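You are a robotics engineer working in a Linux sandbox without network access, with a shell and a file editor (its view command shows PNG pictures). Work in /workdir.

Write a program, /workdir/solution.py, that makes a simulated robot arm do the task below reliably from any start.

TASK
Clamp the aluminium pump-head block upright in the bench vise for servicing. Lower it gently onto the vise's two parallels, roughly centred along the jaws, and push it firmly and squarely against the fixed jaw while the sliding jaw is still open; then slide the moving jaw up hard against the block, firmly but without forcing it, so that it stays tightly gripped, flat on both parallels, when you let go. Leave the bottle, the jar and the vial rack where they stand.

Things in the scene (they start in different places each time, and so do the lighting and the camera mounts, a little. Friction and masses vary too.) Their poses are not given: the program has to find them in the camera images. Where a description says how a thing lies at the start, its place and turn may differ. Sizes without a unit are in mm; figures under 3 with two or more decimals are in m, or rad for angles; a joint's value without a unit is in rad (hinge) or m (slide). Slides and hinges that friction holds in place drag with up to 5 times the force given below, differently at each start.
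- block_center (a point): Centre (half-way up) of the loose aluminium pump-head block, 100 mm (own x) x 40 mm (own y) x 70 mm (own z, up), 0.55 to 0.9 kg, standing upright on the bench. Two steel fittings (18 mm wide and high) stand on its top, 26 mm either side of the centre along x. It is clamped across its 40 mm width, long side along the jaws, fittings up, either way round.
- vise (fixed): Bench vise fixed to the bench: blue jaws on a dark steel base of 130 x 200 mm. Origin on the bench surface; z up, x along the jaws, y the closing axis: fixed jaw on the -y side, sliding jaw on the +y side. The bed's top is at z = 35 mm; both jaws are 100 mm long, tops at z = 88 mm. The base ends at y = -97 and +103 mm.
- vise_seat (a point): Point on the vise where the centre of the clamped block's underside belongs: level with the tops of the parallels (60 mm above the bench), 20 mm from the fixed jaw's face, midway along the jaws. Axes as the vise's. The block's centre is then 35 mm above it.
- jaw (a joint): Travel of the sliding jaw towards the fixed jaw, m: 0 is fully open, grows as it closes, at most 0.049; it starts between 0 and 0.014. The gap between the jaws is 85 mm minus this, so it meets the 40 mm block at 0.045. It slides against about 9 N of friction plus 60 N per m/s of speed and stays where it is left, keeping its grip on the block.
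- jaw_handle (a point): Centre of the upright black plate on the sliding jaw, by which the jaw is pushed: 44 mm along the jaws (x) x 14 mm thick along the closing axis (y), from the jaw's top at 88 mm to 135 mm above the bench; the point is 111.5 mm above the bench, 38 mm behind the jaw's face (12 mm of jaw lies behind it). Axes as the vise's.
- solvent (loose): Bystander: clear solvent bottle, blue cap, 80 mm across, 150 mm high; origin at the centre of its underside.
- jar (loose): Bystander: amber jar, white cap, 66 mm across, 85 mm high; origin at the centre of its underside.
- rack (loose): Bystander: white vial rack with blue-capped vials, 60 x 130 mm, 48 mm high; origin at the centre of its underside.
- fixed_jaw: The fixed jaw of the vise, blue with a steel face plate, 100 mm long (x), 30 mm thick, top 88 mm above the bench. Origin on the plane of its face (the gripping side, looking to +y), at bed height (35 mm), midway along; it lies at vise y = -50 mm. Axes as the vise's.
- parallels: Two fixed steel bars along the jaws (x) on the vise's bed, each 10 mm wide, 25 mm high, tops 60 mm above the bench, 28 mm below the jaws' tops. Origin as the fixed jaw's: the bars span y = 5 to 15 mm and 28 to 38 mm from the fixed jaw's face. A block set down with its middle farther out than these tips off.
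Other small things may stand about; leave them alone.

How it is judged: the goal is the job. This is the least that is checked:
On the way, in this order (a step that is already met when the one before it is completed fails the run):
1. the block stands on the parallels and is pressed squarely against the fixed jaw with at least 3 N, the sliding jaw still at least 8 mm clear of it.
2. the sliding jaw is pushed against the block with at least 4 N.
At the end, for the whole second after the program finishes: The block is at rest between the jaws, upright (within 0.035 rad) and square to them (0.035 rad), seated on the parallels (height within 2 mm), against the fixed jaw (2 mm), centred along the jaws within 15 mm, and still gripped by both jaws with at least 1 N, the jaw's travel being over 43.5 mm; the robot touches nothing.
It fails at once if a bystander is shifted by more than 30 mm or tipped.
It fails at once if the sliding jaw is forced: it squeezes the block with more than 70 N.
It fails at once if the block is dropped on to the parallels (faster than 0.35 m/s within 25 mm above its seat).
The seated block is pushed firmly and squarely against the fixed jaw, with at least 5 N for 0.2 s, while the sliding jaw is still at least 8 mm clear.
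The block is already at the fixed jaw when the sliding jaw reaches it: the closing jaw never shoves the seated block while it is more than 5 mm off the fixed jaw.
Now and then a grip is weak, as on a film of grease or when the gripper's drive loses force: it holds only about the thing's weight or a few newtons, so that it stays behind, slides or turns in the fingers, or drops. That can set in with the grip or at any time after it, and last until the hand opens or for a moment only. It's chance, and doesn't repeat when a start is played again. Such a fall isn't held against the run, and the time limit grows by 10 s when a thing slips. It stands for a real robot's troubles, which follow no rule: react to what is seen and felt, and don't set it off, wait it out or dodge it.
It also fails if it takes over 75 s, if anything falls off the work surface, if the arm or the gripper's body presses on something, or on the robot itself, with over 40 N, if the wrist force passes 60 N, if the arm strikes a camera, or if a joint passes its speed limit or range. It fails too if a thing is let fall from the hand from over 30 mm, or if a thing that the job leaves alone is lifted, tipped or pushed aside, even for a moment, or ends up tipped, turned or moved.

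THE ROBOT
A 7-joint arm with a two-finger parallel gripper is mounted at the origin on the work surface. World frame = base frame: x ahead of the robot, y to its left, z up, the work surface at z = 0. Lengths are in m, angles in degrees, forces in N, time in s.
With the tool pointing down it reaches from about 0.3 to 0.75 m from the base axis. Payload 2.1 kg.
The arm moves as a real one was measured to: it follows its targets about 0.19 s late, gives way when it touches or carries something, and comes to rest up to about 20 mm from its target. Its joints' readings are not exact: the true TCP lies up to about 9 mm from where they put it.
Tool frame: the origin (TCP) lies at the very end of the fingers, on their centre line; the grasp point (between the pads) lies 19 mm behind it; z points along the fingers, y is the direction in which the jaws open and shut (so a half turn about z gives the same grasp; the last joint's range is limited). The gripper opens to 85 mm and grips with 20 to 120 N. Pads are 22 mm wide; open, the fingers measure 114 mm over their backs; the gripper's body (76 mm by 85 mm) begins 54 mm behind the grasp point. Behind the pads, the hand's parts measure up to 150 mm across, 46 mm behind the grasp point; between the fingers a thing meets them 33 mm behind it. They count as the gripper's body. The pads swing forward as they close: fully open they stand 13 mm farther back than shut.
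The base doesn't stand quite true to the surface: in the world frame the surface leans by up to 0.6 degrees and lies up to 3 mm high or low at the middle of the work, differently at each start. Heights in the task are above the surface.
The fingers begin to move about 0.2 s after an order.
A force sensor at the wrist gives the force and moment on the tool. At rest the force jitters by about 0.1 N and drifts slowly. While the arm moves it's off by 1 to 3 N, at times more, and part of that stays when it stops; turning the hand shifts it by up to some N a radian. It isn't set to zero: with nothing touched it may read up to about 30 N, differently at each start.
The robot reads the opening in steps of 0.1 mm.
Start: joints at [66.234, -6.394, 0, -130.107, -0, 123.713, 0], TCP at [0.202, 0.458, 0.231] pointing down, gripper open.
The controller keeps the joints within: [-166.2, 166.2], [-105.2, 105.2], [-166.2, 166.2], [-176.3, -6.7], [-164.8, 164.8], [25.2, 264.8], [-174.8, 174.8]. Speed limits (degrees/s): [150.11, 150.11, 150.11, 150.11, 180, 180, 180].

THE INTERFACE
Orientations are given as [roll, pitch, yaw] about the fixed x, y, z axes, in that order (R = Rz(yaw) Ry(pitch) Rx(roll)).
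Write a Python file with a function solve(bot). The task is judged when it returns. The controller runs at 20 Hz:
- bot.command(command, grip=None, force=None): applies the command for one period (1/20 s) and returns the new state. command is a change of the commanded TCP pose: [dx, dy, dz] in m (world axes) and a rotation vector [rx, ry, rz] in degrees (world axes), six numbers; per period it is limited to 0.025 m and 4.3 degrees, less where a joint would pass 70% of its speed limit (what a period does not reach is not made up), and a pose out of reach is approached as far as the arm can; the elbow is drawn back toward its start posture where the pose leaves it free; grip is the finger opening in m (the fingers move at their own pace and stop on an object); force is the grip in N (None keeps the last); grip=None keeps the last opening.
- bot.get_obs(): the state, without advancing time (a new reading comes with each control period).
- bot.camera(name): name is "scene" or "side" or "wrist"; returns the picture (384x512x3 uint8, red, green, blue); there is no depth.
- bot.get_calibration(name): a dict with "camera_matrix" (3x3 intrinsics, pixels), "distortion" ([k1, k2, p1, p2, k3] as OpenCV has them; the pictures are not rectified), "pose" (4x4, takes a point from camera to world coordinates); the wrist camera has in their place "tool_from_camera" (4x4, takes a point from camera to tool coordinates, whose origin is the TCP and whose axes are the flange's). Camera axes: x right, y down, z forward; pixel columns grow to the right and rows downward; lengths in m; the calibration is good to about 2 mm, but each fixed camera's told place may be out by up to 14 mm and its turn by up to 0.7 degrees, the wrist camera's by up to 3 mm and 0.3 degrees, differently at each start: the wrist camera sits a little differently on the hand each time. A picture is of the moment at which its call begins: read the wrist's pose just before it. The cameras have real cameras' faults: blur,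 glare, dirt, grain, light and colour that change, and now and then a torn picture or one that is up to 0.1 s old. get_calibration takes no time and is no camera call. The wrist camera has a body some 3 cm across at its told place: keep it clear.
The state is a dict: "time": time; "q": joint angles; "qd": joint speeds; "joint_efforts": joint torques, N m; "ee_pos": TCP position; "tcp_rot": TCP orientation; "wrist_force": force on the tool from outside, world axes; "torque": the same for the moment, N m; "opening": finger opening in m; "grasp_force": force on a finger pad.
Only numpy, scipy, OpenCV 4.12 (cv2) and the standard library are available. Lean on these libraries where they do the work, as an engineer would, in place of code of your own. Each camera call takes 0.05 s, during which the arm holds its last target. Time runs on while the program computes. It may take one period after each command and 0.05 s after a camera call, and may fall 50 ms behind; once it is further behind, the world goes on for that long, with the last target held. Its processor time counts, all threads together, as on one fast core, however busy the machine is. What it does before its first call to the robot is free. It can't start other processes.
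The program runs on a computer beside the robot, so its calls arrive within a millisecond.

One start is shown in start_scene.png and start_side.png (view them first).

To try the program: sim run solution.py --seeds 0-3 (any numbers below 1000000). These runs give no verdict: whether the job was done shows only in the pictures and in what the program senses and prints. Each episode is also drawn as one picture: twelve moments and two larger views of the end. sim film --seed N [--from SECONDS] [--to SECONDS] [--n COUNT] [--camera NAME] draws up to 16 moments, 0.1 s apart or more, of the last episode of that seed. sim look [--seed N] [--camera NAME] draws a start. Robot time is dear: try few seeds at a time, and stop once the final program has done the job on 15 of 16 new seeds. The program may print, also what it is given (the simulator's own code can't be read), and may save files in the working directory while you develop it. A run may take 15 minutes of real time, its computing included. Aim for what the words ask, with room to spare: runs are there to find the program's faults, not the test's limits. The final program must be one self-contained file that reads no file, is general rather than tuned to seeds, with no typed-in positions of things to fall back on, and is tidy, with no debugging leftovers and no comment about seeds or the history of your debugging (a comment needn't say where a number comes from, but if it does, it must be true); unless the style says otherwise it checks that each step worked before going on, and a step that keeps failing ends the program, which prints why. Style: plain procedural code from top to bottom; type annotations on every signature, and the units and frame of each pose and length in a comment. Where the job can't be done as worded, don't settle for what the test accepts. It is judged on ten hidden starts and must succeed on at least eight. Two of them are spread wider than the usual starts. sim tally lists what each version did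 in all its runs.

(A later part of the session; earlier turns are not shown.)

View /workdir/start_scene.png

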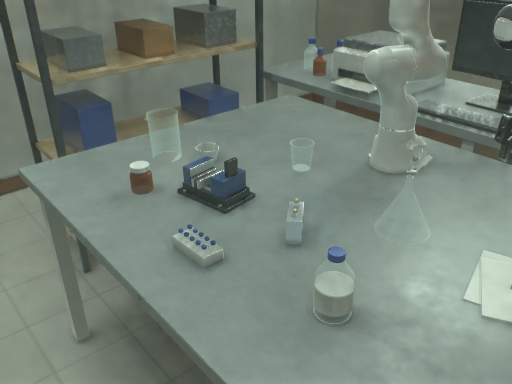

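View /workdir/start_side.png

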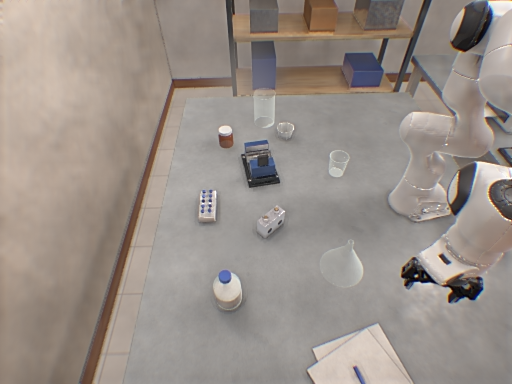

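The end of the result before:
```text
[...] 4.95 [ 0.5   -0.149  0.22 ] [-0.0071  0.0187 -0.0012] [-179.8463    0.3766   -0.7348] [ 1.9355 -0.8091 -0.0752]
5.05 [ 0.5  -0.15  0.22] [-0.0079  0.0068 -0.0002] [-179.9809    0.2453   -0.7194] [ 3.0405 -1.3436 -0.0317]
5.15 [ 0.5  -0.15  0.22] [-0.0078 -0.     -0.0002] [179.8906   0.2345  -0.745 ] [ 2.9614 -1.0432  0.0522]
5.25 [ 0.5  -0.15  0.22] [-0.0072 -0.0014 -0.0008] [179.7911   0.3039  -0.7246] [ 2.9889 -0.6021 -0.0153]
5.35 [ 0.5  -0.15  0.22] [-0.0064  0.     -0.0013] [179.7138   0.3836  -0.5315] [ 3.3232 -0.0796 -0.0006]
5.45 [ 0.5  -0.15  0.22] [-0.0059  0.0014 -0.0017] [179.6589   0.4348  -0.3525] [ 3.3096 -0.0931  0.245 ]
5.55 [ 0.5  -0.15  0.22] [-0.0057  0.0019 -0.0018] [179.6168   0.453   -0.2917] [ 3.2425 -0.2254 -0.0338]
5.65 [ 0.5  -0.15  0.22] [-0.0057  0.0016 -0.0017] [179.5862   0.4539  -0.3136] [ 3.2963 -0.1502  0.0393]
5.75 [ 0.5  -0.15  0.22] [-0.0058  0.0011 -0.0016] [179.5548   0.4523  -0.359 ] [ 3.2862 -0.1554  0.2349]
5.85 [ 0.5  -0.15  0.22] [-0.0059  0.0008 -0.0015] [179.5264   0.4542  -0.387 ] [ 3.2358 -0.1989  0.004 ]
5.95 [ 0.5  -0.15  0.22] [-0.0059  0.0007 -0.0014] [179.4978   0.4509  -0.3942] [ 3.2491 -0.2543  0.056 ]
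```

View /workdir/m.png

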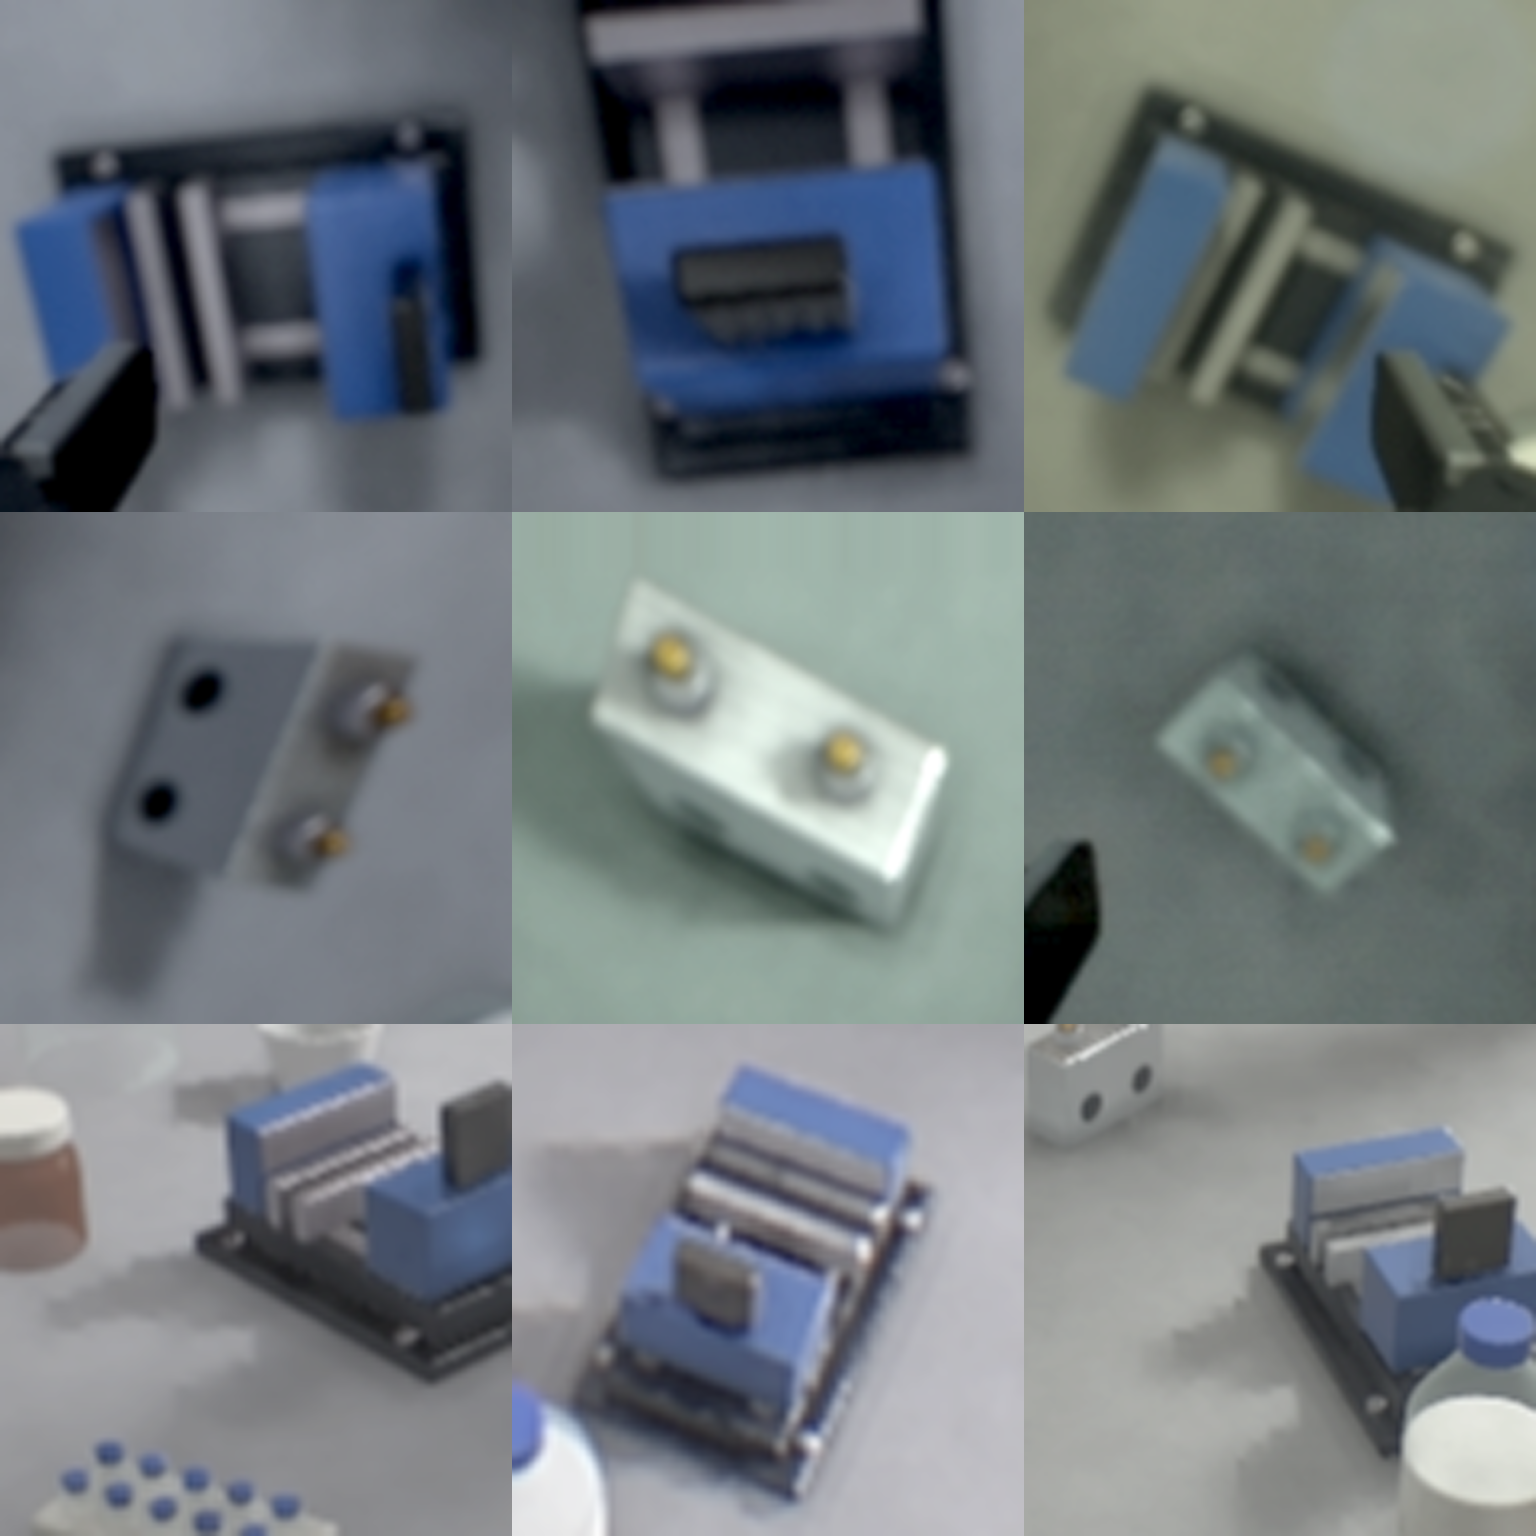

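```bash
cd /workdir; cat > v2.py <<'E'
import pickle,cv2,numpy as np
from scipy.spatial.transform import Rotation as Ro
from scipy import ndimage
np.set_printoptions(precision=4,suppress=True,linewidth=160)
L=[pickle.load(open(f'd/a{k}.pkl','rb')) for k in range(4)]
rows=[];rows2=[]
for D in L:
  r=[];r2=[]
  for n,o,im in [s for s in D['shots'] if s[0]=='wrist'][::2]:
    c=D['cal']['wrist'];T=np.eye(4);T[:3,:3]=Ro.from_euler('xyz',o['tcp_rot'],degrees=True).as_matrix();T[:3,3]=o['ee_pos'];T=T@c['tool_from_camera']
    f=cv2.GaussianBlur(im.astype(np.float32),(0,0),1.0)
    f=f/np.median(f[:220].reshape(-1,3),0)
    s=f.mean(2)+.25
    y=(f[...,0]*.75+f[...,1]*.25-f[...,2])/s
    dog=cv2.GaussianBlur(y,(0,0),1.2)-cv2.GaussianBlur(y,(0,0),5)
    b=(f[...,2]-f[...,0])/s
    r.append(np.clip(dog*800,0,255));r2.append(np.clip(b*250,0,255))
    pk=np.argwhere((dog==ndimage.maximum_filter(dog,7))&(dog>.04)); pk=pk[pk[:,0]<250]
    pk=pk[np.argsort(-dog[pk[:,0],pk[:,1]])][:5]
    d=(T[:3,:3]@np.linalg.inv(c['camera_matrix'])@np.c_[pk[:,::-1],np.ones(len(pk))].T).T
    P=T[:3,3]+d*((.092-T[2,3])/d[:,2])[:,None]
    print(np.c_[P[:,:2],dog[pk[:,0],pk[:,1]]].round(3).tolist())
  rows.append(np.hstack(r)[:270]);rows2.append(np.hstack(r2)[:270]);print()
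cv2.imwrite('m.png',np.vstack(rows+rows2).astype(np.uint8))
E
python3 v2.py
```

View /workdir/m.png

```text
[[0.534, -0.146, 0.359], [0.567, -0.142, 0.358], [0.468, 0.191, 0.303], [0.519, 0.184, 0.266], [0.492, -0.159, 0.229]]
[[0.459, 0.173, 0.362], [0.509, 0.166, 0.325], [0.541, -0.148, 0.314], [0.561, -0.146, 0.278], [0.552, -0.187, 0.206]]
[[0.571, -0.157, 0.267], [0.531, -0.16, 0.244], [0.53, -0.146, 0.23], [0.771, -0.093, 0.216], [0.518, -0.185, 0.213]]

[[0.517, -0.105, 0.267], [0.569, -0.099, 0.237], [0.566, 0.254, 0.2], [0.532, 0.246, 0.183], [0.579, 0.227, 0.166]]
[[0.511, -0.114, 0.256], [0.528, 0.164, 0.242], [0.56, -0.108, 0.24], [0.507, 0.173, 0.22], [0.569, 0.265, 0.149]]
[[0.564, -0.103, 0.302], [0.514, -0.11, 0.302], [0.737, -0.076, 0.143], [0.735, -0.056, 0.134], [0.724, -0.017, 0.133]]

[[0.599, -0.13, 0.338], [0.529, 0.115, 0.285], [0.559, -0.068, 0.25], [0.565, 0.151, 0.249], [0.586, -0.055, 0.228]]
[[0.588, -0.127, 0.374], [0.555, 0.138, 0.335], [0.52, 0.102, 0.29], [0.539, -0.162, 0.282], [0.534, -0.149, 0.261]]
[[0.609, -0.133, 0.251], [0.595, -0.118, 0.227], [0.644, -0.115, 0.226], [0.605, -0.127, 0.213], [0.741, -0.052, 0.21]]

[[0.53, -0.178, 0.313], [0.576, -0.2, 0.294], [0.57, 0.062, 0.19], [0.36, 0.496, 0.164], [0.504, 0.131, 0.141]]
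[[0.574, 0.204, 0.291], [0.533, 0.114, 0.272], [0.555, 0.104, 0.26], [0.566, -0.202, 0.243], [0.521, -0.18, 0.226]]
[[0.574, -0.2, 0.383], [0.526, -0.178, 0.367], [0.857, 0.01, 0.21], [0.741, -0.032, 0.179], [0.735, -0.013, 0.178]]
```

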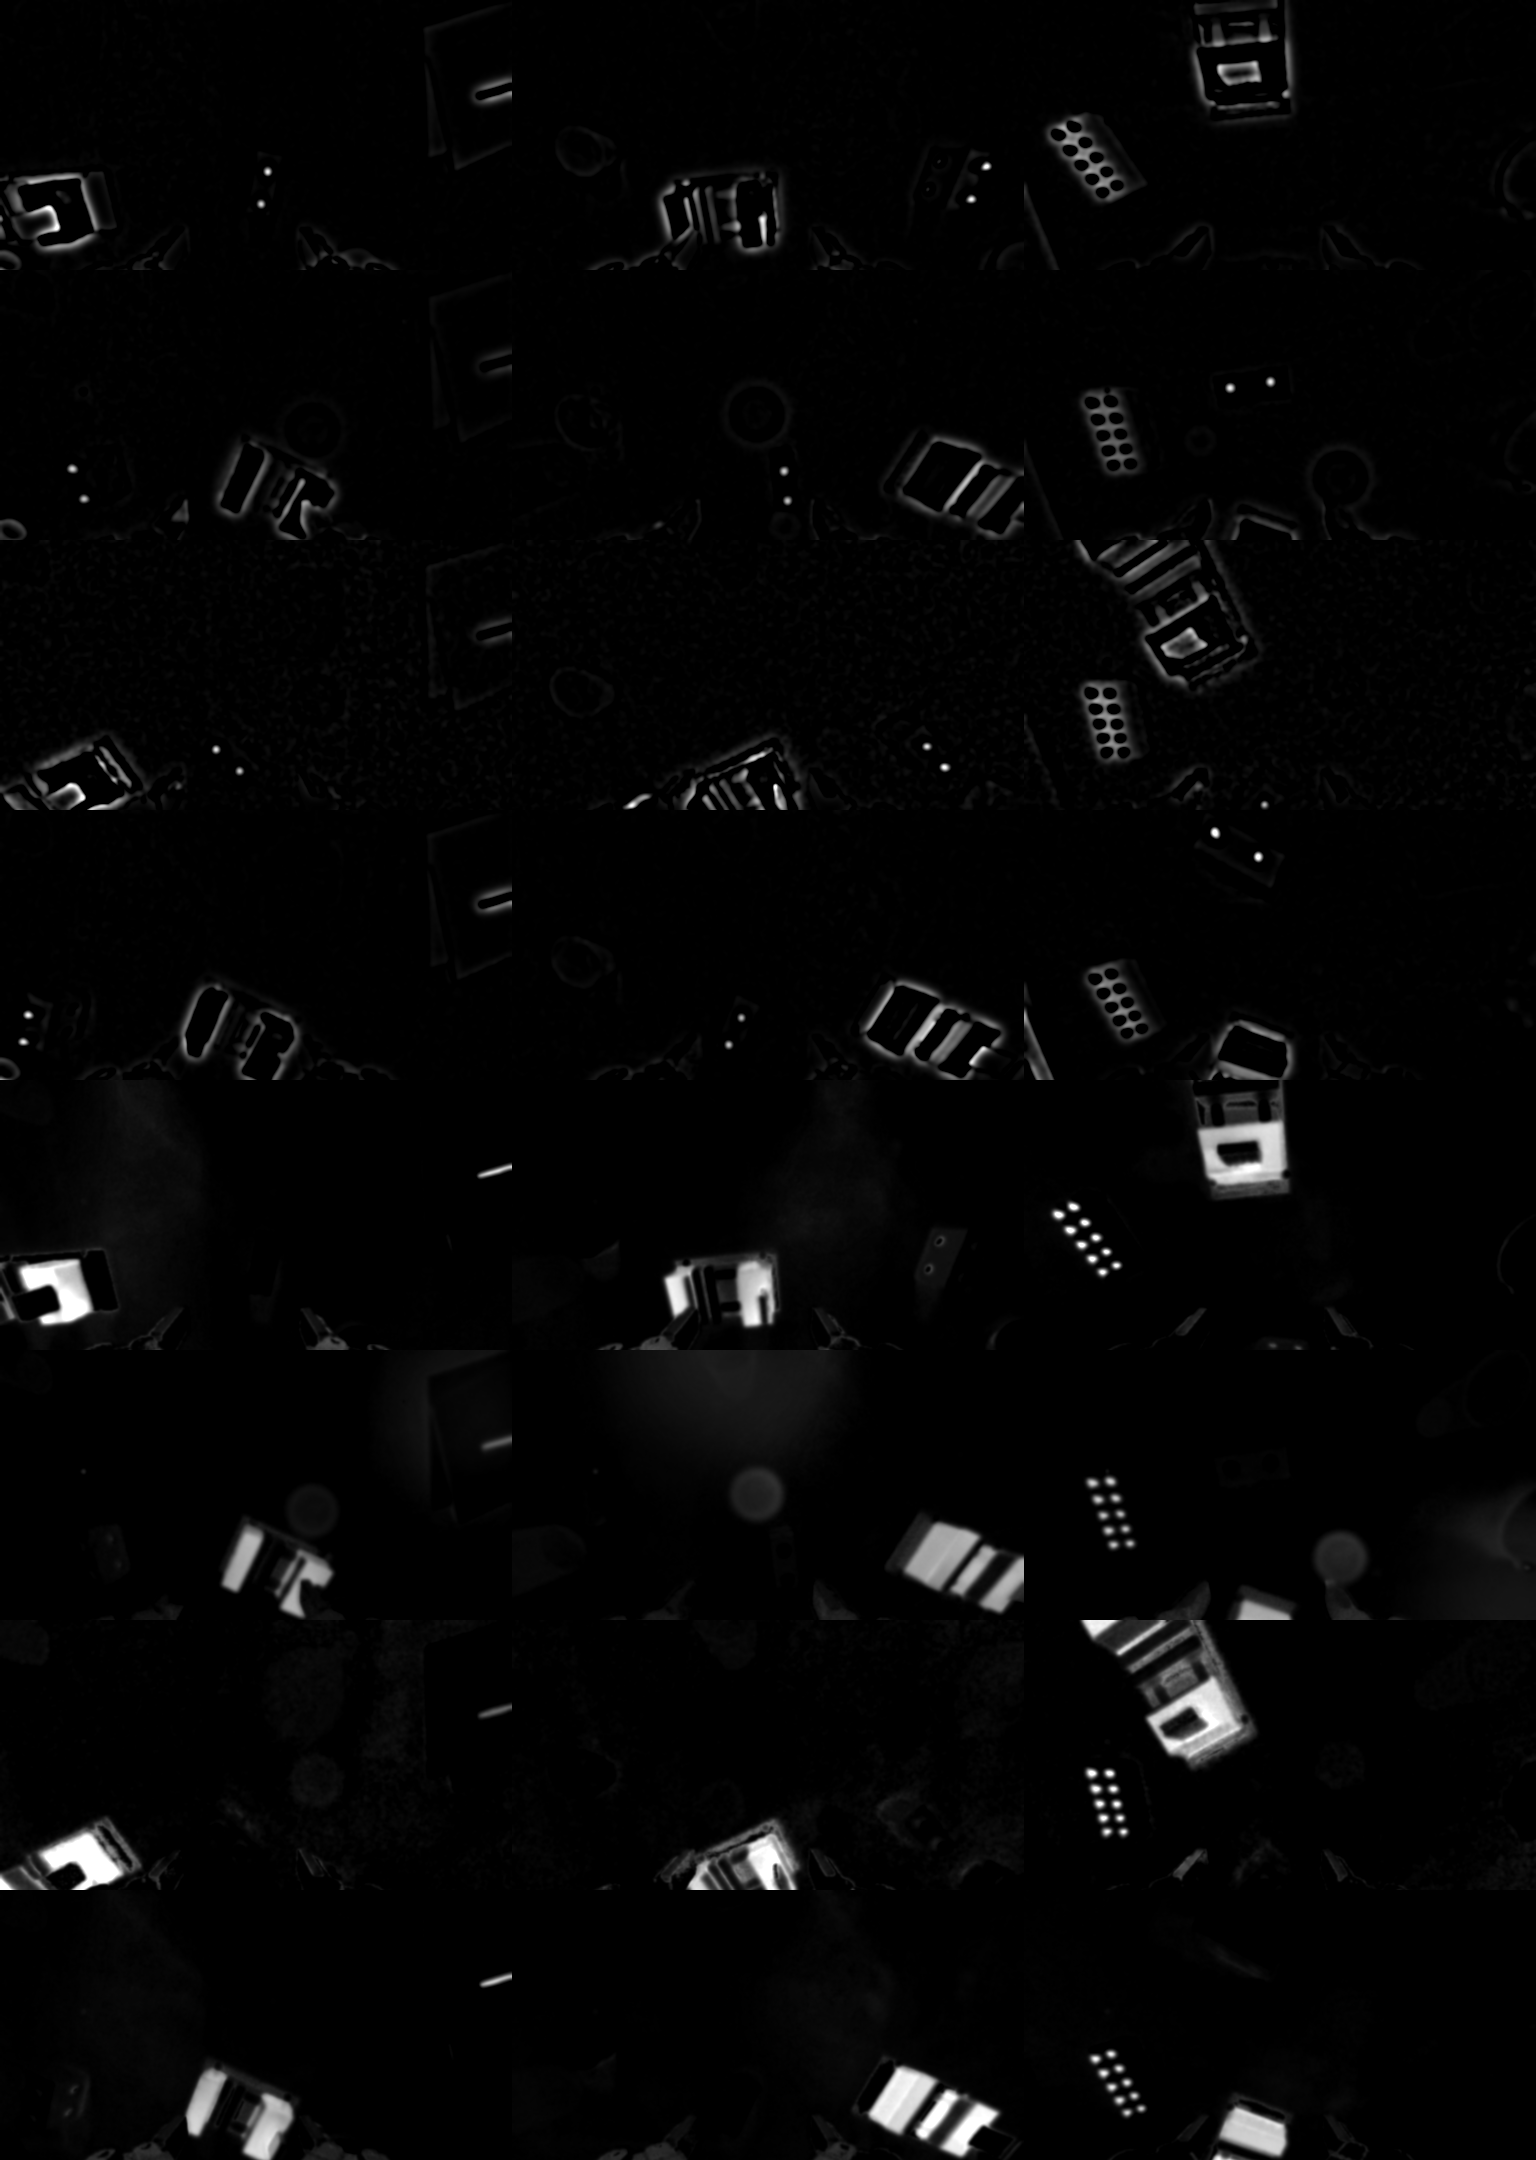

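```bash
cd /workdir; cat > solution.py <<'E'
"""Clamp the pump-head block in the bench vise.

Lengths are in m, forces in N, times in s and angles in rad unless stated. A pose is a 4x4
matrix that takes a point from the named frame to the world (the robot's base frame).
"""
from itertools import combinations, product
from typing import Any, Callable, NamedTuple

import cv2
import numpy as np
from scipy import ndimage
from scipy.optimize import least_squares
from scipy.spatial.transform import Rotation

Array = np.ndarray
Bot = Any
State = dict[str, Any]

# Vise frame (m): origin on the bench, x along the jaws, y from fixed to sliding jaw, z up.
JAW_HALF = 0.050
JAW_TOP = 0.088
FIXED_BACK, FIXED_FACE = -0.080, -0.050
SLIDING_FACE, SLIDING_BACK = 0.035, 0.092  # with the jaw fully open
HANDLE_FRONT, HANDLE_BACK = 0.066, 0.080  # with the jaw fully open
HANDLE_HALF, HANDLE_TOP = 0.022, 0.135
BED_TOP = 0.035
SEAT_Y, SEAT_Z = -0.030, 0.060
CLAMPED_TRAVEL = 0.045

# Block frame (m): origin at the centre of the underside, x along its length, z up.
BLOCK_WIDTH = 0.040
TIP_SPACING, TIP_HEIGHT = 0.052, 0.088  # the brass tips of the two fittings
GRASP_HEIGHT = 0.044  # of the TCP

PERIOD = 0.05
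LAG = 4  # periods by which the arm trails its target
GAIN = 0.12  # share of the pose error that is corrected per period
FORCE_GAIN = 1.2e-4  # m per period and N of force error
GRIP_FORCE = 100.0
APPROACH_OPENING = 0.064  # m
LOOK_HEIGHT = 0.19  # m, world z of the TCP: clears the tallest thing on the bench
CLEAR_ROWS = 224  # picture rows above this one are free of the fingers


class StepFailed(Exception):
    """A step did not have the wanted result."""


class View(NamedTuple):
    """A wrist picture with its geometry."""
    colour: Array  # red, green, blue, scaled so that the bench is (1, 1, 1)
    matrix: Array  # 3x3 intrinsics, pixels
    pose: Array  # camera frame to world, m


# ---------------------------------------------------------------- geometry

def level_pose(position: Any, yaw: float) -> Array:
    """Pose with z up at `position` (world, m), turned by `yaw`."""
    pose = np.eye(4)
    pose[:3, :3] = Rotation.from_euler("z", yaw).as_matrix()
    pose[:3, 3] = position
    return pose


def hand_pose(frame: Array, position: Any, yaw: float = 0.0) -> Array:
    """World pose of the tool pointing down, at `position` (m) and `yaw` in `frame`."""
    return frame @ level_pose(position, yaw) @ np.diag([1.0, -1.0, -1.0, 1.0])


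def tool_pose(state: State) -> Array:
    """Measured tool pose (world, m)."""
    pose = level_pose(state["ee_pos"], 0.0)
    pose[:3, :3] = Rotation.from_euler("xyz", state["tcp_rot"], degrees=True).as_matrix()
    return pose


def yaw_of(pose: Array) -> float:
    """Heading of the pose's x axis."""
    return float(np.arctan2(pose[1, 0], pose[0, 0]))


def transform(pose: Array, points: Any) -> Array:
    """Points (..., 3) in m taken through `pose`."""
    return np.asarray(points) @ pose[:3, :3].T + pose[:3, 3]


def pose_error(goal: Array, pose: Array) -> Array:
    """Shift (m) and rotation vector (rad), world axes, that take `pose` to `goal`."""
    turn = Rotation.from_matrix(goal[:3, :3] @ pose[:3, :3].T).as_rotvec()
    return np.r_[goal[:3, 3] - pose[:3, 3], turn]


def wrist_turn(frame: Array, yaw: float) -> float:
    """`yaw` in `frame`, or its half turn, whichever keeps the last joint nearer mid-range."""
    bearing = np.arctan2(frame[1, 3], frame[0, 3])
    return yaw if np.cos(yaw_of(frame) + yaw - bearing) >= 0 else yaw + np.pi


# ---------------------------------------------------------------- vision

def take_view(bot: Bot, count: int = 3) -> View:
    """Median of a few wrist pictures, which removes grain and torn frames."""
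    calibration = bot.get_calibration("wrist")
    pictures, poses = [], []
    for _ in range(count):
        poses.append(tool_pose(bot.get_obs()))
        pictures.append(bot.camera("wrist"))
    picture = np.sort(pictures, axis=0)[count // 2]
    picture = cv2.undistort(picture, calibration["camera_matrix"], calibration["distortion"])
    colour = cv2.GaussianBlur(picture.astype(np.float32), (0, 0), 0.8)
    bench = np.median(colour[:CLEAR_ROWS:4, ::4].reshape(-1, 3), axis=0)
    return View(colour / np.maximum(bench, 1.0), calibration["camera_matrix"],
                poses[count // 2] @ calibration["tool_from_camera"])


def project(view: View, points: Array) -> Array:
    """Pixels (column, row) of world points (m)."""
    rays = transform(np.linalg.inv(view.pose), points) @ view.matrix.T
    return rays[..., :2] / np.maximum(rays[..., 2:], 1e-3)


def drop_onto(view: View, points: Array, height: float) -> Array:
    """World points (m) moved along their lines of sight to world z = `height`."""
    eye = view.pose[:3, 3]
    rays = points - eye
    return eye + rays * (height - eye[2]) / rays[..., 2:]


def pixel_points(view: View, pixels: Array) -> Array:
    """A world point (m) on the line of sight of each pixel (column, row)."""
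    return transform(view.pose, np.c_[pixels, np.ones(len(pixels))] @ np.linalg.inv(view.matrix).T)


def sample(view: View, channel: Array, points: Array) -> Array:
    """Values of a one-channel picture at a 2-D array of world points (m)."""
    return cv2.remap(channel, project(view, points).astype(np.float32), None, cv2.INTER_LINEAR)


def blueness(view: View) -> Array:
    """Near 0 for grey, towards 1 for the jaws' paint."""
    return (view.colour[..., 2] - view.colour[..., 0]) / (view.colour.mean(axis=2) + 0.5)


def brass_spots(view: View) -> tuple[Array, Array]:
    """Pixels (column, row) and strengths of the small yellow spots, strongest first."""
    red, green, blue = cv2.split(view.colour)
    yellow = np.maximum((0.75 * red + 0.25 * green - blue) / (view.colour.mean(axis=2) + 0.25), 0)
    smooth = cv2.GaussianBlur(yellow, (0, 0), 1.6)
    surround = cv2.morphologyEx(smooth, cv2.MORPH_OPEN, np.ones((25, 25), np.uint8))
    spots = smooth - surround
    rows, columns = np.nonzero((spots == cv2.dilate(spots, np.ones((11, 11)))) & (spots > 0.08))
    pixels, strengths = [], []
    for index in np.argsort(-spots[rows, columns])[:12]:
        top, left = max(rows[index] - 10, 0), max(columns[index] - 10, 0)
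        strength = spots[rows[index], columns[index]]
        weight = np.maximum(spots[top:top + 21, left:left + 21] - strength / 2, 0)
        pixels.append(np.add(ndimage.center_of_mass(weight)[::-1], (left, top)))
        strengths.append(strength)
    return np.reshape(pixels, (-1, 2)), np.array(strengths)


def find_block(view: View, support: float) -> tuple[Array, float] | None:
    """Pose (world, m) and match of the upright block standing at world z = `support`."""
    pixels, strengths = brass_spots(view)
    tips = drop_onto(view, pixel_points(view, pixels), support + TIP_HEIGHT)
    best = None
    for first, second in combinations(range(len(tips)), 2):
        span = tips[first] - tips[second]
        misfit = abs(np.linalg.norm(span) - TIP_SPACING)
        match = min(strengths[first], strengths[second]) * (1 - (misfit / 0.007) ** 2)
        if match > (best[1] if best else 0.08):
            centre = (tips[first] + tips[second]) / 2 - [0, 0, TIP_HEIGHT]
            best = level_pose(centre, np.arctan2(span[1], span[0])), float(match)
            print("tips", centre, np.linalg.norm(span), strengths[[first, second]], strengths[:4])
    return best


def draw_vise(view: View, vise: Array, size: int, cell: float) -> Array:
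    """The blue parts as they would look on a map of the jaws' top plane, `cell` m per pixel."""
    travel = 0.007
    boxes = [(JAW_HALF, FIXED_BACK, FIXED_FACE, BED_TOP, JAW_TOP, 1),
             (JAW_HALF, SLIDING_FACE - travel, SLIDING_BACK - travel, BED_TOP, JAW_TOP, 1),
             (JAW_HALF, FIXED_FACE, FIXED_FACE, BED_TOP, JAW_TOP, 0),
             (HANDLE_HALF, HANDLE_FRONT - travel, HANDLE_BACK - travel, JAW_TOP, HANDLE_TOP, 0)]
    if transform(np.linalg.inv(vise), view.pose[:3, 3])[1] < FIXED_FACE:
        del boxes[2]
    canvas = np.zeros((size, size), np.float32)
    for half, front, back, bottom, top, value in boxes:
        corners = transform(vise, list(product((-half, half), (front, back), (bottom, top))))
        outline = (drop_onto(view, corners, JAW_TOP) - vise[:3, 3])[:, :2] / cell + size // 2
        cv2.fillConvexPoly(canvas, cv2.convexHull(np.int32(outline * 16)), value, shift=4)
    return canvas


def find_vise(view: View) -> tuple[Array, float] | None:
    """Rough pose (world, m) and match of the vise, from the shape of its blue jaws."""
    cell, reach, size, slack = 0.004, 120, 71, 14  # m per map pixel, then map pixels
    blue = np.clip(blueness(view), 0, 0.5)
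    blue[CLEAR_ROWS + 20:] = 0
    steps = np.arange(-reach, reach + 1) * cell
    grid = np.dstack([*np.meshgrid(view.pose[0, 3] + steps, view.pose[1, 3] + steps),
                      np.full((len(steps),) * 2, JAW_TOP)])
    top_view = sample(view, blue, grid)
    column, row = cv2.minMaxLoc(cv2.blur(np.maximum(top_view - 0.15, 0), (41, 41)))[3]
    patch = cv2.getRectSubPix(top_view, (size + 2 * slack,) * 2, (column, row))
    centre = grid[row, column] * [1, 1, 0]
    best = None
    for yaw in np.radians(np.arange(0, 360, 4)):
        drawing = draw_vise(view, level_pose(centre, yaw), size, cell)
        _, match, _, at = cv2.minMaxLoc(cv2.matchTemplate(patch, drawing, cv2.TM_CCOEFF_NORMED))
        if match > (best[1] if best else 0.5):
            best = level_pose(centre + np.r_[np.subtract(at, slack) * cell, 0], yaw), match
    return best


def jaw_edges(with_faces: bool) -> Array:
    """Pieces of the jaw tops' outline: x, y (vise frame, m), outward normal, 1 if it slides."""
    along = np.linspace(-0.040, 0.040, 9)
    edges = [(x, FIXED_BACK, 0, -1, 0) for x in along]
    edges += [(x, SLIDING_BACK, 0, 1, 1) for x in (-0.042, -0.036, 0.036, 0.042)]
    for side in (-1, 1):
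        edges += [(side * JAW_HALF, y, side, 0, 0) for y in (-0.073, -0.068)]
        edges += [(side * JAW_HALF, y, side, 0, 1) for y in (0.055, 0.065, 0.075, 0.085)]
    if with_faces:
        edges += [(x, FIXED_FACE, 0, 1, 0) for x in along]
        edges += [(x, SLIDING_FACE, 0, -1, 1) for x in along]
    return np.array(edges)


def fit_vise(view: View, vise: Array, travel: float, with_faces: bool) -> tuple[Array, float]:
    """Refine the vise's pose (world, m) and the jaw's travel (m) on a view from above."""
    edges = jaw_edges(with_faces)
    normals = np.c_[edges[:, 2:4], np.zeros(len(edges))]
    tangents = np.cross(normals, [0, 0, 1])
    blue = blueness(view)

    def model(guess: Array) -> tuple[Array, Array]:
        centres = np.c_[edges[:, 0], edges[:, 1] - guess[4] * edges[:, 4], np.full(len(edges), JAW_TOP)]
        return level_pose(guess[:3], guess[3]), centres

    def misfit(guess: Array, seen: Array) -> Array:
        pose, centres = model(guess)
        local = transform(np.linalg.inv(pose), drop_onto(view, seen, guess[2] + JAW_TOP))
        return np.sum((local - centres) * normals, axis=1)

    guess = np.r_[vise[:3, 3], yaw_of(vise), travel]
    for reach in (0.014, 0.007, 0.004):
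        pose, centres = model(guess)
        offsets = np.arange(-reach, reach, 0.0002)
        lines = centres[:, None] + offsets[:, None] * normals[:, None]
        profiles = sum(sample(view, blue, transform(pose, lines + shift * tangents[:, None]))
                       for shift in np.linspace(-0.003, 0.003, 5))
        found = ndimage.gaussian_filter1d(profiles, 5, axis=1, order=1, mode="nearest").argmin(axis=1)
        seen = transform(pose, lines[np.arange(len(edges)), found])
        guess = least_squares(misfit, guess, args=(seen,), loss="soft_l1", f_scale=0.0005).x
    errors = misfit(guess, seen)
    print("vise", guess, (errors * 1000).round(1))
    if np.mean(np.abs(errors) < 0.002) < 0.7 or abs(guess[2]) > 0.025:
        raise StepFailed("the outline of the jaws does not fit the picture")
    return model(guess)[0], float(guess[4])


# ---------------------------------------------------------------- motion

def send(bot: Bot, change: Array) -> State:
    """Shift (m) and turn (rad) the arm's target, world axes, for one period."""
    return bot.command(np.r_[change[:3], np.degrees(change[3:])])


def move(bot: Bot, goals: list[Array], speed: float = 0.3, tolerance: float = 0.002,
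         stop: Callable[[State], bool] | None = None) -> bool:
    """Take the tool through `goals` (world, m) at about `speed` m/s; False if `stop` fired."""
    start = tool_pose(bot.get_obs())
    legs = [pose_error(goal, pose) for pose, goal in zip([start] + goals, goals)]
    path, begin = [], 0
    for leg in legs:
        duration = 0.3 + max(np.linalg.norm(leg[:3]) / speed, np.linalg.norm(leg[3:]) / 1.2)
        count = int(duration / PERIOD)
        path.append((begin, count, leg))
        begin += count - 4
    changes = np.zeros((begin + 4 + 24, 6))
    for first, count, leg in path:
        changes[first:first + count] += np.outer(np.diff(-np.cos(np.linspace(0, np.pi, count + 1)) / 2), leg)
    expected, state = start.copy(), bot.get_obs()
    for index, change in enumerate(changes):
        if index >= LAG:
            expected[:3, 3] += changes[index - LAG, :3]
            expected[:3, :3] = Rotation.from_rotvec(changes[index - LAG, 3:]).as_matrix() @ expected[:3, :3]
        arrived = index >= begin + 4 + LAG
        error = pose_error(goals[-1] if arrived else expected, tool_pose(state))
        if (arrived and np.linalg.norm(error[:3]) < tolerance and np.linalg.norm(error[3:]) < 4 * tolerance
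                and np.abs(state["qd"]).max() < 1000 * tolerance):
            break
        state = send(bot, change + GAIN * error)
        if stop and stop(state):
            return False
    return True


def rest_force(bot: Bot) -> Array:
    """Wrist force (world axes) averaged while the arm stands still."""
    return np.mean([send(bot, np.zeros(6))["wrist_force"] for _ in range(4)], axis=0)


def set_fingers(bot: Bot, opening: float) -> State:
    """Move the fingers towards `opening` (m) and wait until they stop."""
    history = []
    for _ in range(40):
        state = bot.command(np.zeros(6), grip=opening, force=GRIP_FORCE)
        history.append(state["opening"])
        if len(history) >= 8 and np.ptp(history[-3:]) < 0.0003:
            break
    return state


def press(bot: Bot, vise: Array, hold: Array, zero: Array, wanted: Any, speed: float) -> tuple[Array, Array]:
    """One period of pushing.

    The force on the tool is led to `wanted` (vise axes, relative to the reading `zero`), at up to
    `speed` m/s; along axes where that is NaN, and in rotation, the tool keeps to `hold` (world, m).
    Returns the TCP's position (m) and the force, both in the vise frame.
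    """
    state = bot.get_obs()
    axes = vise[:3, :3]
    error = GAIN * pose_error(hold, tool_pose(state))
    force = (state["wrist_force"] - zero) @ axes
    pushing = np.clip(FORCE_GAIN * (force - wanted), -speed * PERIOD, speed * PERIOD)
    holding = error[:3] @ axes + 0.3 * FORCE_GAIN * force
    state = send(bot, np.r_[axes @ np.where(np.isnan(wanted), holding, pushing), error[3:]])
    return transform(np.linalg.inv(vise), state["ee_pos"]), (state["wrist_force"] - zero) @ axes


# ---------------------------------------------------------------- steps

def look_from_above(bot: Bot, frame: Array, point: Any, yaw: float, height: float = LOOK_HEIGHT) -> View:
    """Put the camera over `point` (x, y in `frame`, m), the hand at `yaw` in it, and look."""
    goal = hand_pose(frame, [*point, height - frame[2, 3]], yaw)
    goal[:2, 3] -= (goal[:3, :3] @ bot.get_calibration("wrist")["tool_from_camera"][:3, 3])[:2]
    here = tool_pose(bot.get_obs())
    risen = here.copy()
    risen[2, 3] = height
    move(bot, [risen, goal] if here[2, 3] < LOOK_HEIGHT - 0.02 else [goal], tolerance=0.005)
    return take_view(bot)


def survey(bot: Bot) -> tuple[Array, Array]:
    """Rough poses (world, m) of the vise and the block, from a sweep over the arm's reach."""
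    vises, blocks = [], []
    for station in ((0.53, 0.14), (0.53, -0.14)):  # camera x, y: world, m
        view = look_from_above(bot, np.eye(4), station, 0.0, height=0.26)
        vises.append(find_vise(view))
        blocks.append(find_block(view, 0.0))
    print(vises, blocks)
    if not any(vises) or not any(blocks):
        raise StepFailed("the vise or the block is not to be seen")
    return (max(filter(None, vises), key=lambda found: found[1])[0],
            max(filter(None, blocks), key=lambda found: found[1])[0])


def solve(bot: Bot) -> None:
    np.set_printoptions(precision=4, suppress=True, linewidth=200)
    bot.command(np.zeros(6), grip=APPROACH_OPENING)
    vise, block = survey(bot)
    turn = wrist_turn(vise, 0.0)
    view = look_from_above(bot, vise, (0, -0.01), turn)
    vise, travel = fit_vise(view, find_vise(view)[0], 0.007, True)
    print("t", bot.get_obs()["time"])
    bturn = wrist_turn(block, 0.0)
    view = look_from_above(bot, block, (0, 0), bturn)
    block = find_block(view, vise[2, 3])[0]
    bturn = wrist_turn(block, 0.0)
    move(bot, [hand_pose(block, (0, 0, 0.11), bturn)], tolerance=0.003)
    move(bot, [hand_pose(block, (0, 0, GRASP_HEIGHT), bturn)], speed=0.12)
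    zero = rest_force(bot)
    print("grasp", set_fingers(bot, 0.0))
    take_view(bot)
    move(bot, [hand_pose(block, (0, 0, GRASP_HEIGHT + 0.02), bturn)], speed=0.1, tolerance=0.005)
    weight = zero - rest_force(bot)
    print("weight", weight)
    take_view(bot)
    y = SEAT_Y + 0.008
    move(bot, [hand_pose(block, (0, 0, GRASP_HEIGHT + 0.16), bturn), hand_pose(vise, (0, y, GRASP_HEIGHT + 0.16), turn),
               hand_pose(vise, (0, y, GRASP_HEIGHT + 0.10), turn)], speed=0.2)
    take_view(bot)
    zero = rest_force(bot) + [0, 0, weight[2]]
    hold = hand_pose(vise, (0, y, GRASP_HEIGHT + SEAT_Z), turn)
    print("t", bot.get_obs()["time"])
    for i in range(100):
        p, f = press(bot, vise, hold, zero, (np.nan, np.nan, 3), 0.025)
        if i % 4 == 0: print("down", p, f, bot.get_obs()["tcp_rot"])
        if f[2] > 1: break
    for i in range(60):
        p, f = press(bot, vise, hold, zero, (np.nan, 20, 4), 0.025)
        if i % 4 == 0: print("side", p, f, bot.get_obs()["tcp_rot"], bot.get_obs()["torque"])
    take_view(bot)
    for i in range(24):
        p, f = press(bot, vise, hold, zero, (np.nan, 2, 2), 0.04)
        if i % 4 == 0: print("ease", p, f, bot.get_obs()["tcp_rot"])
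    set_fingers(bot, APPROACH_OPENING)
    turn = np.pi / 2
    view = look_from_above(bot, vise, (0, -0.02), turn)
    vise, travel = fit_vise(view, vise, travel, False)
    print(np.linalg.inv(vise) @ find_block(view, vise[2, 3] + SEAT_Z)[0])
    bot.command(np.zeros(6), grip=0.0)
    y = HANDLE_BACK - travel + 0.011 + 0.014
    hold = hand_pose(vise, (0, y, 0.110), turn)
    move(bot, [hand_pose(vise, (0, y, 0.18), turn), hold], speed=0.15)
    zero = rest_force(bot)
    print("t", bot.get_obs()["time"])
    for i in range(140):
        p, f = press(bot, vise, hold, zero, (np.nan, 48, np.nan), 0.03)
        if i % 4 == 0: print("jaw", p, f, bot.get_obs()["tcp_rot"])
    for i in range(60):
        p, f = press(bot, vise, hold, zero, (np.nan, -8, np.nan), 0.06)
        if i % 4 == 0: print("back", p, f, bot.get_obs()["tcp_rot"])
        if f[1] < 1: break
    move(bot, [hand_pose(vise, (0, p[1] + 0.015, 0.112), turn)], tolerance=0.01)
    view = look_from_above(bot, vise, (0, -0.02), turn)
    vise, travel = fit_vise(view, vise, CLAMPED_TRAVEL, False)
    print(np.linalg.inv(vise) @ find_block(view, vise[2, 3] + SEAT_Z)[0])
E
cat > wrap.txt <<'E'

_solve = solve
def solve(bot):
    import pickle, os, traceback
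    class Rec:
        def __init__(s): s.log=[]; s.shots=[]
        def command(s,c,grip=None,force=None):
            o=bot.command(c,grip=grip,force=force); s.log.append((np.array(c),grip,o)); return o
        def get_obs(s): return bot.get_obs()
        def get_calibration(s,n): return bot.get_calibration(n)
        def camera(s,n):
            o=bot.get_obs(); im=bot.camera(n); s.shots.append((n,o,im)); return im
    r=Rec()
    try: _solve(r)
    except Exception: print(traceback.format_exc())
    end=[bot.camera(n) for n in ('scene','side')]
    k=int(abs(bot.get_calibration('scene')['pose'][0,3])*1e7)%100000
    print('saved',k)
    pickle.dump(dict(log=r.log,shots=r.shots,end=end,cal={n:bot.get_calibration(n) for n in ('scene','side','wrist')}),open(f'd/r{k}.pkl','wb'))
E
cat > off.py <<'E'
import pickle,numpy as np,solution as S
class Fake:
    def __init__(s,D,shots): s.D=D; s.sh=list(shots); s.i=0
    def get_calibration(s,n): return s.D['cal'][n]
    def get_obs(s): return s.sh[min(s.i,len(s.sh)-1)][1]
    def camera(s,n): s.i+=1; return s.sh[min(s.i-1,len(s.sh)-1)][2]
if __name__=='__main__':
  np.set_printoptions(precision=3,suppress=True,linewidth=200)
  import time
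  for k in range(4):
    D=pickle.load(open(f'd/a{k}.pkl','rb'))
    for sh in [s for s in D['shots'] if s[0]=='wrist'][::2]:
        t=time.time();v=S.take_view(Fake(D,[sh]));t1=time.time();a=S.find_vise(v);t2=time.time();b=S.find_block(v,0);t3=time.time()
        print(k,*[(x[0][:2,3],round(np.degrees(S.yaw_of(x[0]))),round(x[1],2)) if x else None for x in (a,b)],np.diff([t,t1,t2,t3]))
E
python3 off.py
```

```text
tips [ 0.494  0.188 -0.   ] 0.05121776384361969 [0.397 0.35 ] [0.397 0.382 0.35  0.211]
0 (array([ 0.557, -0.22 ]), 8, 0.75) (array([0.494, 0.188]), 171, 0.35) [0.014 0.059 0.009]
tips [ 0.485  0.174 -0.   ] 0.050127774017350406 [0.488 0.42 ] [0.488 0.42  0.155 0.144]
0 (array([ 0.532, -0.213]), 0, 0.79) (array([0.485, 0.174]), 172, 0.39) [0.01  0.055 0.006]
tips [ 0.73  -0.078 -0.   ] 0.05185619386559615 [0.12 0.11] [0.17  0.17  0.15  0.138]
0 (array([ 0.556, -0.209]), 8, 0.64) (array([ 0.73 , -0.078]), -63, 0.11) [0.01  0.056 0.006]
tips [ 0.545 -0.107 -0.   ] 0.05185170677342514 [0.371 0.314] [0.371 0.314 0.263 0.227]
1 (array([0.557, 0.212]), -24, 0.73) (array([ 0.545, -0.107]), -173, 0.31) [0.011 0.057 0.006]
tips [ 0.537 -0.111  0.   ] 0.05077550666314045 [0.333 0.308] [0.333 0.308 0.14  0.107]
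1 (array([0.548, 0.203]), -20, 0.73) (array([ 0.537, -0.111]), -173, 0.3) [0.01  0.057 0.007]
tips [ 0.539 -0.106 -0.   ] 0.051600034645226646 [0.413 0.404] [0.413 0.404 0.119 0.09 ]
1 None (array([ 0.539, -0.106]), 8, 0.4) [0.011 0.057 0.006]
tips [ 0.549  0.132 -0.   ] 0.051774306663612026 [0.356 0.309] [0.356 0.309 0.194 0.149]
2 (array([ 0.541, -0.16 ]), -72, 0.61) (array([0.549, 0.132]), -134, 0.31) [0.01  0.056 0.006]
tips [0.539 0.124 0.   ] 0.05039457562240643 [0.44  0.364] [0.514 0.44  0.364 0.181]
2 (array([ 0.528, -0.157]), -88, 0.54) (array([0.539, 0.124]), 46, 0.34) [0.01  0.056 0.006]
tips [ 0.546  0.134 -0.   ] 0.052241133833444045 [0.403 0.299] [0.403 0.299 0.201 0.101]
2 (array([ 0.636, -0.173]), 32, 0.58) (array([0.546, 0.134]), 46, 0.3) [0.01  0.055 0.006]
tips [ 0.555 -0.195 -0.   ] 0.053147741883277026 [0.42  0.381] [0.564 0.538 0.501 0.477]
3 (array([0.565, 0.152]), -20, 0.75) (array([ 0.555, -0.195]), 154, 0.37) [0.011 0.056 0.006]
tips [ 0.546 -0.192 -0.   ] 0.051792226191770194 [0.326 0.303] [0.583 0.549 0.464 0.433]
3 (array([0.56 , 0.139]), -24, 0.75) (array([ 0.546, -0.192]), -26, 0.3) [0.01  0.057 0.007]
tips [ 0.55  -0.191  0.   ] 0.05266718626595649 [0.593 0.52 ] [0.682 0.659 0.593 0.54 ]
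3 (array([0.524, 0.031]), -24, 0.55) (array([ 0.55 , -0.191]), -26, 0.52) [0.01  0.056 0.006]
```

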